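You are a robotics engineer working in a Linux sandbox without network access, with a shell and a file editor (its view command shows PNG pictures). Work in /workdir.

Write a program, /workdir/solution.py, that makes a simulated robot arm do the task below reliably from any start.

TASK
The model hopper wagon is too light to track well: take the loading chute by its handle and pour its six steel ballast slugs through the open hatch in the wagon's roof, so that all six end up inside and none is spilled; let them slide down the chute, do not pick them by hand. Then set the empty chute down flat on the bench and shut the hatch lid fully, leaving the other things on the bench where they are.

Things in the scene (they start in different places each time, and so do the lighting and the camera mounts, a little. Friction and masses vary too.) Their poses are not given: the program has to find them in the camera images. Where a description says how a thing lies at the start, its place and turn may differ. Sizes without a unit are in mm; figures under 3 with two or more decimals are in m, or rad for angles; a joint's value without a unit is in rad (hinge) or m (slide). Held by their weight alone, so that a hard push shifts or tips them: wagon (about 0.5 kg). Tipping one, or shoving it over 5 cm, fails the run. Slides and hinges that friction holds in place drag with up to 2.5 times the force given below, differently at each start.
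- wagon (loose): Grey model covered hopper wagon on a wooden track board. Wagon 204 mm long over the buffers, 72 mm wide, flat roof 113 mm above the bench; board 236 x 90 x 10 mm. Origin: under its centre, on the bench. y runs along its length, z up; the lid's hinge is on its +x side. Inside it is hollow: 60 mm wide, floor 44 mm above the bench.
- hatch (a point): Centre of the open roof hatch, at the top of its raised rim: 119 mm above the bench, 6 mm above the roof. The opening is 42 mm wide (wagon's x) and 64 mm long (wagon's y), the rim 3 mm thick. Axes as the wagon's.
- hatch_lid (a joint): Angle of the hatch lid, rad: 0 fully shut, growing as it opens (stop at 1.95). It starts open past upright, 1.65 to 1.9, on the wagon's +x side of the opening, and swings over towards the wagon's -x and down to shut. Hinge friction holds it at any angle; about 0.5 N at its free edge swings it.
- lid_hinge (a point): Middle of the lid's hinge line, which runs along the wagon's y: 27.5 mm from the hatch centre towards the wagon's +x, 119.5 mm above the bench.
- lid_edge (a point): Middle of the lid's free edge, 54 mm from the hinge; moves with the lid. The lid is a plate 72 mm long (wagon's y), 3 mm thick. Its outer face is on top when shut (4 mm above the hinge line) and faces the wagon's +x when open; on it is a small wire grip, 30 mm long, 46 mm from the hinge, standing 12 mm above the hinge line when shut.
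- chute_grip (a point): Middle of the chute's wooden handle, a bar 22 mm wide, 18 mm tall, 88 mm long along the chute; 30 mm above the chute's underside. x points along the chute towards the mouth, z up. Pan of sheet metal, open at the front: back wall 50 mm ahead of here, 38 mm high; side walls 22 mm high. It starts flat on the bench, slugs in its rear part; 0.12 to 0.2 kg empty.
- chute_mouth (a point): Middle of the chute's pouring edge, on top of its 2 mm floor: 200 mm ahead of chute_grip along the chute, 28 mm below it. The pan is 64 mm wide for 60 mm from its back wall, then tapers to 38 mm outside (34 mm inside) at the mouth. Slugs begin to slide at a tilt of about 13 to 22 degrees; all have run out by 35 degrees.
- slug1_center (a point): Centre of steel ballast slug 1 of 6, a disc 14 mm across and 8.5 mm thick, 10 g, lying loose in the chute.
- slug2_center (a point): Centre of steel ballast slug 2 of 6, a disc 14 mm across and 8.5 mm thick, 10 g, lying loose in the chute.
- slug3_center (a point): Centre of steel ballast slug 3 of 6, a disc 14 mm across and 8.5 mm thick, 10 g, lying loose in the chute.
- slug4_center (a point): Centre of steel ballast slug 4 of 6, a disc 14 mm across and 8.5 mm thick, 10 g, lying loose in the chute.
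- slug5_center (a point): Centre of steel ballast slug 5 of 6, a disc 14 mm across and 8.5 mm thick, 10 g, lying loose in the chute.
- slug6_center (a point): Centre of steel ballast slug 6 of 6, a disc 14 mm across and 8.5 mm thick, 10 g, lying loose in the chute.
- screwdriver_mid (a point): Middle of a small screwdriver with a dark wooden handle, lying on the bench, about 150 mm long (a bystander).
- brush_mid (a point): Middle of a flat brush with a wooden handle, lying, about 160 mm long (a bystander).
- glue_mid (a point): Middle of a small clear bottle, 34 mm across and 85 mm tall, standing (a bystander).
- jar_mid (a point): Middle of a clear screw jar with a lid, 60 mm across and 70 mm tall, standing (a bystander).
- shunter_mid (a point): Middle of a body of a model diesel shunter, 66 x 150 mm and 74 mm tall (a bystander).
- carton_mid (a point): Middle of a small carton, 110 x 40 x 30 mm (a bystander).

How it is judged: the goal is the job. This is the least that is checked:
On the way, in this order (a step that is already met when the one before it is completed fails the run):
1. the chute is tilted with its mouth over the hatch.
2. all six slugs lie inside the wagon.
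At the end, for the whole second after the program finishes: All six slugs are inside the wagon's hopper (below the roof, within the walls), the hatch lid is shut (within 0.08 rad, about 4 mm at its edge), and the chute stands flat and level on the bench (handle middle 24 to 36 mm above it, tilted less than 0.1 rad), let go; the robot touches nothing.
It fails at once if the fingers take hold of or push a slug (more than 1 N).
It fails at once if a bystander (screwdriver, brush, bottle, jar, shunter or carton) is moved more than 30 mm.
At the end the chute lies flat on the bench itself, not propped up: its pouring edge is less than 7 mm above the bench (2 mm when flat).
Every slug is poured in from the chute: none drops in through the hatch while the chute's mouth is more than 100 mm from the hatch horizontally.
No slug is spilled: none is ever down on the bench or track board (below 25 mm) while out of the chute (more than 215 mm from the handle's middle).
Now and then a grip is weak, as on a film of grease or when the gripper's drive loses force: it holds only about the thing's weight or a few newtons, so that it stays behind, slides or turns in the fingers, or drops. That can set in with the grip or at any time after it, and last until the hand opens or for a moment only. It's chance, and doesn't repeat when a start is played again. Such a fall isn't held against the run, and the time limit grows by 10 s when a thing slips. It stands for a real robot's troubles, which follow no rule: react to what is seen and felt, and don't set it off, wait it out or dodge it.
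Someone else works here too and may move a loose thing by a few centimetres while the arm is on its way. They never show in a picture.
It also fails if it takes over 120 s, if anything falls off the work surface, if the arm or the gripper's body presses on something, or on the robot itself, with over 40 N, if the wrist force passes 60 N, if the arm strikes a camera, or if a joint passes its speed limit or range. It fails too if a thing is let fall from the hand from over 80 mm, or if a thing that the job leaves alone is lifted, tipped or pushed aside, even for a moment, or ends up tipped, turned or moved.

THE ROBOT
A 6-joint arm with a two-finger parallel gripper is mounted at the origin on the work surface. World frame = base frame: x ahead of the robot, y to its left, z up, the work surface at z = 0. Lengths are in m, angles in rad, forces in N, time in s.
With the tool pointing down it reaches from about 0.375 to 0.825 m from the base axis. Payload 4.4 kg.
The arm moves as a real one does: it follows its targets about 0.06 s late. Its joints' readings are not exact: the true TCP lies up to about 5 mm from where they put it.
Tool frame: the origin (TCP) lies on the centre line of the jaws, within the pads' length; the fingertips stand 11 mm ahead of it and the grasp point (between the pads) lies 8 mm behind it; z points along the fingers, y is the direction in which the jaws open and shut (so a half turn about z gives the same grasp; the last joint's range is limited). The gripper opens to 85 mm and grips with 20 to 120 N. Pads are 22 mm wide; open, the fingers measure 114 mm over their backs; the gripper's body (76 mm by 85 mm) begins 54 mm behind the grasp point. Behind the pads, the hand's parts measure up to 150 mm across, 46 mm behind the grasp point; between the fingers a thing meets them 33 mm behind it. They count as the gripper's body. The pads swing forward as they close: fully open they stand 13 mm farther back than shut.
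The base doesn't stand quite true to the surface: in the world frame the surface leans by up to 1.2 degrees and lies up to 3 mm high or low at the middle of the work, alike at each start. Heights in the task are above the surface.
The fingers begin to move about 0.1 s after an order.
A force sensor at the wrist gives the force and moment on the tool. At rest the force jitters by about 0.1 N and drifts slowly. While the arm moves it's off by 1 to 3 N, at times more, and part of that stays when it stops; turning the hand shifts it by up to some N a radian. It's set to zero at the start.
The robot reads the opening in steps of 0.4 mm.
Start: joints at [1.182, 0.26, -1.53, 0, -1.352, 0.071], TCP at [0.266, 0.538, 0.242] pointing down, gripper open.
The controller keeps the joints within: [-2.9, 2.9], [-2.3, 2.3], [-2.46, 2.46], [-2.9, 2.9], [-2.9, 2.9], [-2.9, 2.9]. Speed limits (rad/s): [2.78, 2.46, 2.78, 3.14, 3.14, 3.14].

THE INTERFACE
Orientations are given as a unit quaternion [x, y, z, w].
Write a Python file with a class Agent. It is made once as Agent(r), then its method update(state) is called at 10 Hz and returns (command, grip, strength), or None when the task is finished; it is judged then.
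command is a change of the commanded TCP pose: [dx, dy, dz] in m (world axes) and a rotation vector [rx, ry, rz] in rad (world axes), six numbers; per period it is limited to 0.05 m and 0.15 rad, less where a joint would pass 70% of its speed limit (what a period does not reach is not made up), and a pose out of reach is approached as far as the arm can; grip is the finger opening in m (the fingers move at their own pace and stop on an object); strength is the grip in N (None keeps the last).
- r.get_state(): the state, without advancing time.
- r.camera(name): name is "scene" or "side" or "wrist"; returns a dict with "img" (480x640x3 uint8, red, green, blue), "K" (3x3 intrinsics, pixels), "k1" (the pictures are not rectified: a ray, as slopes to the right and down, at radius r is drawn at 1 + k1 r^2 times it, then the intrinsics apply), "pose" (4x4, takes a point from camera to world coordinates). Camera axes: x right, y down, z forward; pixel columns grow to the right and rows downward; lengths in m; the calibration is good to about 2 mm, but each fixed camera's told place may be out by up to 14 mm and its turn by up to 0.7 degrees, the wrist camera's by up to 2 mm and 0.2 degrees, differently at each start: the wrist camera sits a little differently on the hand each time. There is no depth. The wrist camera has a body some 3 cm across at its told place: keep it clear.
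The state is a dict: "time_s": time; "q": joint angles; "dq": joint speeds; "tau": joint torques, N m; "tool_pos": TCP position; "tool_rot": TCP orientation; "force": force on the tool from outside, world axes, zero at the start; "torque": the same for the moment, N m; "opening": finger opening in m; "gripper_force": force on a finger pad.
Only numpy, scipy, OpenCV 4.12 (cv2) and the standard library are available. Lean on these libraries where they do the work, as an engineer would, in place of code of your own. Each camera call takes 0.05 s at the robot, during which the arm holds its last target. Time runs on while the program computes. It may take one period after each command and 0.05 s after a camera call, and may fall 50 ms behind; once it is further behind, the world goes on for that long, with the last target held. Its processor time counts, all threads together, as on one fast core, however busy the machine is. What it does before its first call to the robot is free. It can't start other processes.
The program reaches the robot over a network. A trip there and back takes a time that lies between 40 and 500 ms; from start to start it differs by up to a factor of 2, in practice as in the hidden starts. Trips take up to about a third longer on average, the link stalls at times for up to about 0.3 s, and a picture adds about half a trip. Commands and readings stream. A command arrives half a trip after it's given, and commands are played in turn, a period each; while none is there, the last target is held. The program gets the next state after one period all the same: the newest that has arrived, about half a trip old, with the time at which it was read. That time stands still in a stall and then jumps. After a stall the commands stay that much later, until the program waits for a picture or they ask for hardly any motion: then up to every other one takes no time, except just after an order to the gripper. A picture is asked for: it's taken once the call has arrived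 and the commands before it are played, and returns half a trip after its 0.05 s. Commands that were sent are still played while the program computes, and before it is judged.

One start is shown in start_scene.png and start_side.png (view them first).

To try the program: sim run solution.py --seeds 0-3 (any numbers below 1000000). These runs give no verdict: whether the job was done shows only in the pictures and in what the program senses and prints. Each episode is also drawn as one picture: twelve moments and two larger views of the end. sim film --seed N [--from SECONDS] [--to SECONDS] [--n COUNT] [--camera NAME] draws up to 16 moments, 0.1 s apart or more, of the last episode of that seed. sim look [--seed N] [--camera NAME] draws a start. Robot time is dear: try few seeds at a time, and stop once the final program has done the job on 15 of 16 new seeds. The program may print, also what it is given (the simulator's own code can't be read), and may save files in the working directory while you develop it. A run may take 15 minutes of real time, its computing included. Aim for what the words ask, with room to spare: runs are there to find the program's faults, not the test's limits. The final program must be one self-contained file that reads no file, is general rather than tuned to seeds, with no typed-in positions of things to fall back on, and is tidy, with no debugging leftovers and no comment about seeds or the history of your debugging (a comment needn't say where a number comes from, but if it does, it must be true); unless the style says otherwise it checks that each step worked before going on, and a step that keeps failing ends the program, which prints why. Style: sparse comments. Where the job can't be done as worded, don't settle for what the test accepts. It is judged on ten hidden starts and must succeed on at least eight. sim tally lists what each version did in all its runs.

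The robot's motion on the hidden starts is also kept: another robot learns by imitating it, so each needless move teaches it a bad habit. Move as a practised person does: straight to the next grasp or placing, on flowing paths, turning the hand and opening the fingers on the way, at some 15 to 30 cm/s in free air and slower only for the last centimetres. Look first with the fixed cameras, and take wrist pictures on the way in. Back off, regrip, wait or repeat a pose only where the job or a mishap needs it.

View /workdir/start_scene.png

View /workdir/start_side.png

```bash
cd /workdir; ls -la; sim --help; sim run --help; sim look --help; sim film --help; nproc; python3 -V
```

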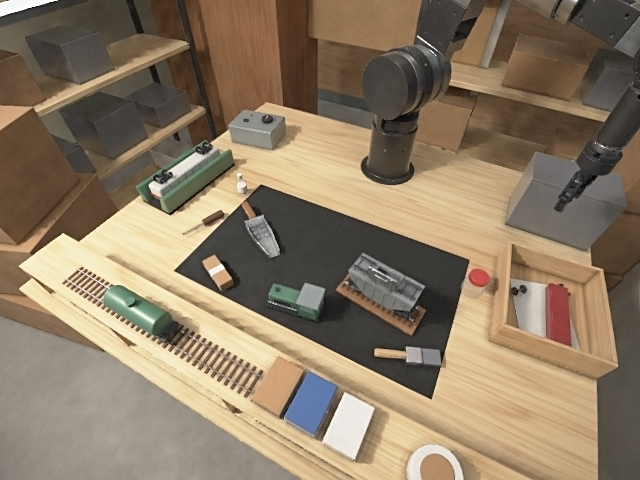

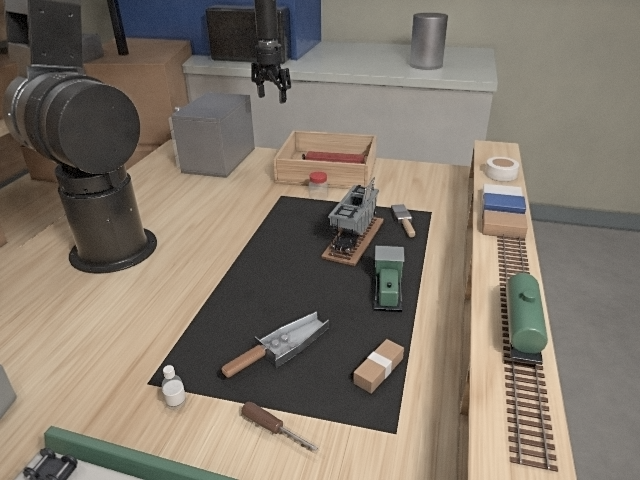

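```text
total 896
drwxr-xr-x  3 agent agent   4096 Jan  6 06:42 .
drwxr-xr-x 23 root  root    4096 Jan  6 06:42 ..
drwxr-xr-x  2 agent agent   4096 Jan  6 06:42 pics
-rw-r--r--  1 agent agent 463956 Jan  1  1970 start_scene.png
-rw-r--r--  1 agent agent 437027 Jan  1  1970 start_side.png
usage: sim [-h] {run,look,film,tally} ...

positional arguments:
  {run,look,film,tally}

options:
  -h, --help            show this help message and exit
usage: sim run [-h] [--seeds SEEDS] [--film] program

positional arguments:
  program

options:
  -h, --help     show this help message and exit
  --seeds SEEDS
  --film
usage: sim look [-h] [--seed SEED] [--camera CAMERA]

options:
  -h, --help       show this help message and exit
  --seed SEED
  --camera CAMERA
usage: sim film [-h] [--seed SEED] [--from START] [--to STOP] [--n N]
                [--camera CAMERA]

options:
  -h, --help       show this help message and exit
  --seed SEED
  --from START
  --to STOP
  --n N
  --camera CAMERA
4
Python 3.13.15
```

```bash
cd /workdir; ls pics; for s in 0 1 2; do sim look --seed $s; done; sim look --seed 0 --camera wrist; ls -la pics; sim tally; python3 -c "import matplotlib, PIL" 
```

```text
picture: /workdir/pics/look_1.png
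picture: /workdir/pics/look_2.png
picture: /workdir/pics/look_3.png
picture: /workdir/pics/look_4.png
total 1812
drwxr-xr-x 2 agent agent   4096 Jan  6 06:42 .
drwxr-xr-x 3 agent agent   4096 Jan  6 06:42 ..
-rw-r--r-- 1 agent agent 454415 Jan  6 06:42 look_1.png
-rw-r--r-- 1 agent agent 464439 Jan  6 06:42 look_2.png
-rw-r--r-- 1 agent agent 461418 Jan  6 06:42 look_3.png
-rw-r--r-- 1 agent agent 459106 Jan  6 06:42 look_4.png
no runs yet
Traceback (most recent call last):
  File "<string>", line 1, in <module>
    import matplotlib, PIL
ModuleNotFoundError: No module named 'matplotlib'
```

```bash
cd /workdir; mkdir -p dev data; cat > dev/grab.py <<'E'
import pickle, os, numpy as np
class Agent:
    def __init__(s, r):
        s.r=r
        d={}
        d['s0']=r.get_state()
        for n in ('scene','side','wrist'):
            d[n]=r.camera(n); d['t_'+n]=r.get_state()['time_s']
        k=len([f for f in os.listdir('/workdir/data') if f.startswith('g')])
        pickle.dump(d,open('/workdir/data/g%02d.pkl'%k,'wb'))
        print(k,d['s0'],[d['t_'+n] for n in ('scene','side','wrist')])
        if k==0:
            for n in ('scene','side','wrist'): print(n,d[n]['K'],d[n]['k1'],d[n]['pose'])
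    def update(s,st): return None
E
sim run dev/grab.py --seeds 0; ls data
```

View /workdir/pics/look_4.png

```text
seed 0: ran (2.37 s)
  peaks (forces smoothed over 0.04 s; joint_speed as a share of its limit): {'wrist_N': 0.03, 'joint_speed': 0.0}
  printed:
    0 {'time_s': 0.0, 'q': array([ 1.18218436e+00,  2.60506191e-01, -1.53043605e+00,  7.54408782e-05,
           -1.35169950e+00,  7.12837613e-02]), 'dq': array([ 3.95491437e-04, -3.23791140e-04, -1.20027282e-03, -4.81072664e-04,
           -1.50909028e-03,  6.97621435e-05]), 'tau': array([ 8.98831808e-01, -5.67817084e+01,  3.59873013e+01, -1.24435731e+00,
           -8.61108307e-03,  2.00406903e-03]), 'tool_pos': array([0.26614231, 0.53740154, 0.24172774]), 'tool_rot': array([ 8.49640920e-01,  5.27361385e-01, -4.46459534e-04,  2.77807060e-04]), 'force': array([0., 0., 0.]), 'torque': array([-8.83185439e-05, -1.24267013e-03,  7.51704084e-04]), 'gripper_force': 0.0, 'opening': 0.08523800000000001} [0.2333, 0.6083, 0.9333]
    scene [[323.95882719   0.         323.1063653 ]
     [  0.         323.95882719 242.25914237]
     [  0.           0.           1.        ]] -0.043960548461423915 [[-0.48152733  0.67906755 -0.55407463  1.06903695]
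     [ 0.87643002  0.37407049 -0.30321887  0.27337572]
     [ 0.00135688 -0.63161581 -0.77528035  0.82461269]
     [ 0.          0.          0.          1.        ]]
    side [[513.0346969    0.         327.57526935]
     [  0.         513.0346969  240.38978162]
     [  0.           0.           1.        ]] 0.003205573730857151 [[ 0.96849286  0.1432378  -0.20372659  0.81209782]
     [ 0.24845683 -0.49971381  0.82979233 -0.95976457]
     [ 0.01705264 -0.8542652  -0.51955767  0.71247678]
     [ 0.          0.          0.          1.        ]]
    wrist [[407.25575177   0.         316.2589198 ]
     [  0.         407.25575177 240.20135105]
     [  0.           0.           1.        ]] -0.012224949107860502 [[ 8.95922828e-01 -4.28492933e-01 -1.17115722e-01  2.95825772e-01]
     [-4.44209732e-01 -8.64228394e-01 -2.36192710e-01  5.97950089e-01]
     [-7.82570141e-06  2.63634385e-01 -9.64622678e-01  3.73010801e-01]
     [ 0.00000000e+00  0.00000000e+00  0.00000000e+00  1.00000000e+00]]
1 run
g00.pkl
```

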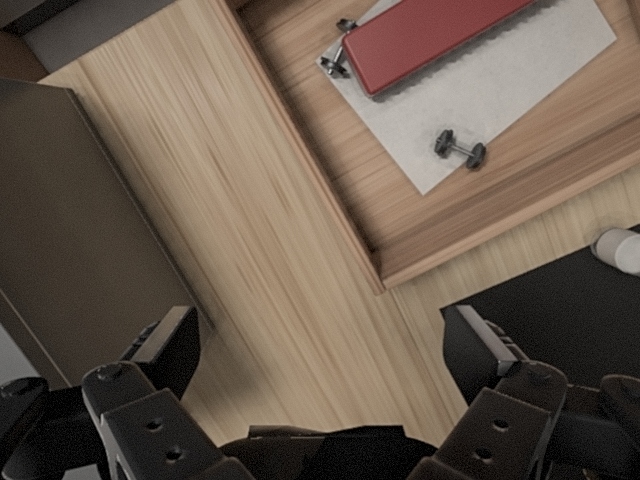

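```bash
cd /workdir; sim run dev/grab.py --seeds 1-15 | grep -E "seed|\] *$" | grep -v "^ *\[" | head -50; cat > dev/mont.py <<'E'
import pickle,cv2,numpy as np,glob
D=[pickle.load(open(f,'rb')) for f in sorted(glob.glob('data/g*.pkl'))]
for n,(x0,x1,y0,y1) in (('scene',(130,530,140,440)),('side',(100,540,130,460))):
    ims=[cv2.resize(d[n]['img'][y0:y1,x0:x1,::-1],(480,360),interpolation=cv2.INTER_CUBIC) for d in D]
    cv2.imwrite(f'pics/m_{n}.png',np.vstack([np.hstack(ims[i:i+4]) for i in range(0,16,4)]))
for d in D: print(d['scene']['pose'][:3,3].round(3),d['side']['pose'][:3,3].round(3),d['scene']['K'][0,0].round(),d['side']['K'][0,0].round(),d['wrist']['K'][0,0].round(),d['t_scene'],d['t_side'],d['t_wrist'])
E
python3 dev/mont.py
```

View /workdir/pics/m_scene.png

View /workdir/pics/m_side.png

```text
seed 1: ran (2.9 s)
           -3.28031162e-03,  4.56676575e-03]), 'tool_pos': array([0.2661389 , 0.5373982 , 0.24171892]), 'tool_rot': array([ 8.49643719e-01,  5.27356868e-01, -4.50449438e-04,  2.85167782e-04]), 'force': array([0., 0., 0.]), 'torque': array([0.01440325, 0.00960162, 0.0054273 ]), 'gripper_force': 0.0, 'opening': 0.08523800000000001} [0.3583, 0.8917, 1.4]
seed 2: ran (2.27 s)
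           -8.17335522e-03, -3.40049537e-03]), 'tool_pos': array([0.26613108, 0.53740105, 0.24172075]), 'tool_rot': array([ 8.49643037e-01,  5.27357965e-01, -4.53812324e-04,  2.83563175e-04]), 'force': array([0., 0., 0.]), 'torque': array([-0.00022111,  0.00209248,  0.00157792]), 'gripper_force': 0.0, 'opening': 0.08523800000000001} [0.2667, 0.575, 0.875]
seed 3: ran (2.28 s)
           -5.89693175e-03, -6.17357747e-04]), 'tool_pos': array([0.2661364 , 0.53740188, 0.24171787]), 'tool_rot': array([ 8.49642286e-01,  5.27359181e-01, -4.48705312e-04,  2.80369356e-04]), 'force': array([0., 0., 0.]), 'torque': array([-0.01133888,  0.00177598,  0.00864392]), 'gripper_force': 0.0, 'opening': 0.08523800000000001} [0.2417, 0.525, 0.875]
seed 4: ran (2.58 s)
           -1.24875750e-02, -2.56539504e-03]), 'tool_pos': array([0.26613478, 0.5374017 , 0.24171934]), 'tool_rot': array([ 8.49642770e-01,  5.27358399e-01, -4.52247779e-04,  2.79338705e-04]), 'force': array([0., 0., 0.]), 'torque': array([ 0.00201143, -0.00376204,  0.01760451]), 'gripper_force': 0.0, 'opening': 0.08523800000000001} [0.2667, 0.7667, 1.175]
seed 5: ran (2.73 s)
           -1.37823287e-02,  2.32034246e-03]), 'tool_pos': array([0.2661397 , 0.53740047, 0.24172417]), 'tool_rot': array([ 8.49638888e-01,  5.27364658e-01, -4.44308701e-04,  2.84020128e-04]), 'force': array([0., 0., 0.]), 'torque': array([-0.01694242, -0.00595884, -0.00144542]), 'gripper_force': 0.0, 'opening': 0.08523800000000001} [0.45, 0.875, 1.3]
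seed 6: ran (2.46 s)
           -3.55654930e-03,  2.23156852e-03]), 'tool_pos': array([0.2661414 , 0.53739394, 0.24172426]), 'tool_rot': array([ 8.49647246e-01,  5.27351184e-01, -4.51737537e-04,  2.84487463e-04]), 'force': array([0., 0., 0.]), 'torque': array([ 0.00209555, -0.01133814,  0.00781806]), 'gripper_force': 0.0, 'opening': 0.08523800000000001} [0.25, 0.6833, 0.95]
seed 7: ran (2.48 s)
           -1.18697443e-02, -6.63432895e-03]), 'tool_pos': array([0.2661445 , 0.53739578, 0.24171855]), 'tool_rot': array([ 8.49641662e-01,  5.27360183e-01, -4.48089440e-04,  2.88477353e-04]), 'force': array([0., 0., 0.]), 'torque': array([ 0.01336114, -0.00465713, -0.01233639]), 'gripper_force': 0.0, 'opening': 0.08523800000000001} [0.3417, 0.6917, 1.075]
seed 8: ran (2.68 s)
           -1.30850549e-02, -1.62117293e-03]), 'tool_pos': array([0.26613392, 0.53739673, 0.24171455]), 'tool_rot': array([ 8.49646071e-01,  5.27353078e-01, -4.54184608e-04,  2.81305709e-04]), 'force': array([0., 0., 0.]), 'torque': array([-0.0127014 ,  0.00444831,  0.00269722]), 'gripper_force': 0.0, 'opening': 0.08523800000000001} [0.325, 0.7833, 1.2667]
seed 9: ran (2.33 s)
           -1.29133650e-02,  6.39932521e-03]), 'tool_pos': array([0.26612855, 0.53740605, 0.24173014]), 'tool_rot': array([ 8.49642652e-01,  5.27358593e-01, -4.51059357e-04,  2.73565858e-04]), 'force': array([0., 0., 0.]), 'torque': array([ 0.00274685, -0.00680678, -0.00644062]), 'gripper_force': 0.0, 'opening': 0.08523800000000001} [0.275, 0.6167, 0.9333]
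seed 10: ran (2.63 s)
           -1.97365119e-03,  2.69135799e-04]), 'tool_pos': array([0.2661356 , 0.53740025, 0.24171391]), 'tool_rot': array([ 8.49641730e-01,  5.27360071e-01, -4.55052421e-04,  2.81718567e-04]), 'force': array([0., 0., 0.]), 'torque': array([-0.01192732,  0.00767938,  0.00655204]), 'gripper_force': 0.0, 'opening': 0.08523800000000001} [0.2917, 0.7583, 1.2]
seed 11: ran (2.49 s)
           -6.25031115e-03, -1.01253668e-02]), 'tool_pos': array([0.26613716, 0.53739633, 0.24171631]), 'tool_rot': array([ 8.49642246e-01,  5.27359240e-01, -4.48131196e-04,  2.91298720e-04]), 'force': array([0., 0., 0.]), 'torque': array([ 0.0078047 , -0.01442493, -0.01288281]), 'gripper_force': 0.0, 'opening': 0.08523800000000001} [0.275, 0.75, 1.0917]
seed 12: ran (2.76 s)
           -1.70461059e-02,  4.00413145e-03]), 'tool_pos': array([0.26613471, 0.53740016, 0.24171679]), 'tool_rot': array([ 8.49641612e-01,  5.27360264e-01, -4.50839025e-04,  2.84051927e-04]), 'force': array([0., 0., 0.]), 'torque': array([-0.01520173, -0.02414128, -0.01699364]), 'gripper_force': 0.0, 'opening': 0.08523800000000001} [0.325, 0.7167, 1.3083]
seed 13: ran (2.84 s)
           -2.03085603e-02, -1.03052433e-03]), 'tool_pos': array([0.26613493, 0.53740282, 0.24172327]), 'tool_rot': array([ 8.49641561e-01,  5.27360350e-01, -4.49652667e-04,  2.78217845e-04]), 'force': array([0., 0., 0.]), 'torque': array([ 0.00040025, -0.00453099, -0.01230231]), 'gripper_force': 0.0, 'opening': 0.08523800000000001} [0.3667, 0.85, 1.3583]
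seed 14: ran (2.38 s)
           -9.09475650e-03,  3.71163871e-03]), 'tool_pos': array([0.26614161, 0.5373961 , 0.24170896]), 'tool_rot': array([ 8.49645700e-01,  5.27353677e-01, -4.50879168e-04,  2.82344917e-04]), 'force': array([0., 0., 0.]), 'torque': array([0.00614868, 0.00187135, 0.00473356]), 'gripper_force': 0.0, 'opening': 0.08523800000000001} [0.25, 0.5833, 0.9917]
seed 15: ran (2.7 s)
           -7.08290604e-03,  1.64247801e-03]), 'tool_pos': array([0.26613948, 0.53739438, 0.2417174 ]), 'tool_rot': array([ 8.49646075e-01,  5.27353070e-01, -4.54880907e-04,  2.82918114e-04]), 'force': array([0., 0., 0.]), 'torque': array([ 0.00049068,  0.00766764, -0.00697125]), 'gripper_force': 0.0, 'opening': 0.08523800000000001} [0.325, 0.7417, 1.275]
[1.069 0.273 0.825] [ 0.812 -0.96   0.712] 324.0 513.0 407.0 0.2333 0.6083 0.9333
[1.086 0.286 0.803] [ 0.81  -0.937  0.751] 324.0 513.0 407.0 0.2667 0.575 0.875
[1.076 0.254 0.779] [ 0.812 -0.946  0.728] 324.0 513.0 407.0 0.3583 0.8917 1.4
[1.088 0.272 0.805] [ 0.791 -0.928  0.716] 324.0 513.0 407.0 0.2417 0.525 0.875
[1.085 0.295 0.811] [ 0.827 -0.976  0.743] 324.0 513.0 407.0 0.2667 0.7667 1.175
[1.079 0.266 0.807] [ 0.79  -0.95   0.737] 324.0 513.0 407.0 0.45 0.875 1.3
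[1.073 0.274 0.816] [ 0.809 -0.952  0.732] 324.0 513.0 407.0 0.25 0.6833 0.95
[1.062 0.263 0.78 ] [ 0.791 -0.959  0.737] 324.0 513.0 407.0 0.3417 0.6917 1.075
[1.108 0.277 0.78 ] [ 0.824 -0.962  0.757] 324.0 513.0 407.0 0.325 0.7833 1.2667
[1.072 0.285 0.794] [ 0.823 -0.941  0.733] 324.0 513.0 407.0 0.275 0.6167 0.9333
[1.072 0.285 0.807] [ 0.828 -0.934  0.757] 324.0 513.0 407.0 0.2917 0.7583 1.2
[1.063 0.292 0.803] [ 0.821 -0.962  0.764] 324.0 513.0 407.0 0.275 0.75 1.0917
[1.074 0.286 0.813] [ 0.792 -0.936  0.751] 324.0 513.0 407.0 0.325 0.7167 1.3083
[1.09  0.281 0.81 ] [ 0.798 -0.953  0.75 ] 324.0 513.0 407.0 0.3667 0.85 1.3583
[1.086 0.269 0.799] [ 0.802 -0.962  0.731] 324.0 513.0 407.0 0.25 0.5833 0.9917
[1.069 0.25  0.788] [ 0.806 -0.944  0.744] 324.0 513.0 407.0 0.325 0.7417 1.275
```

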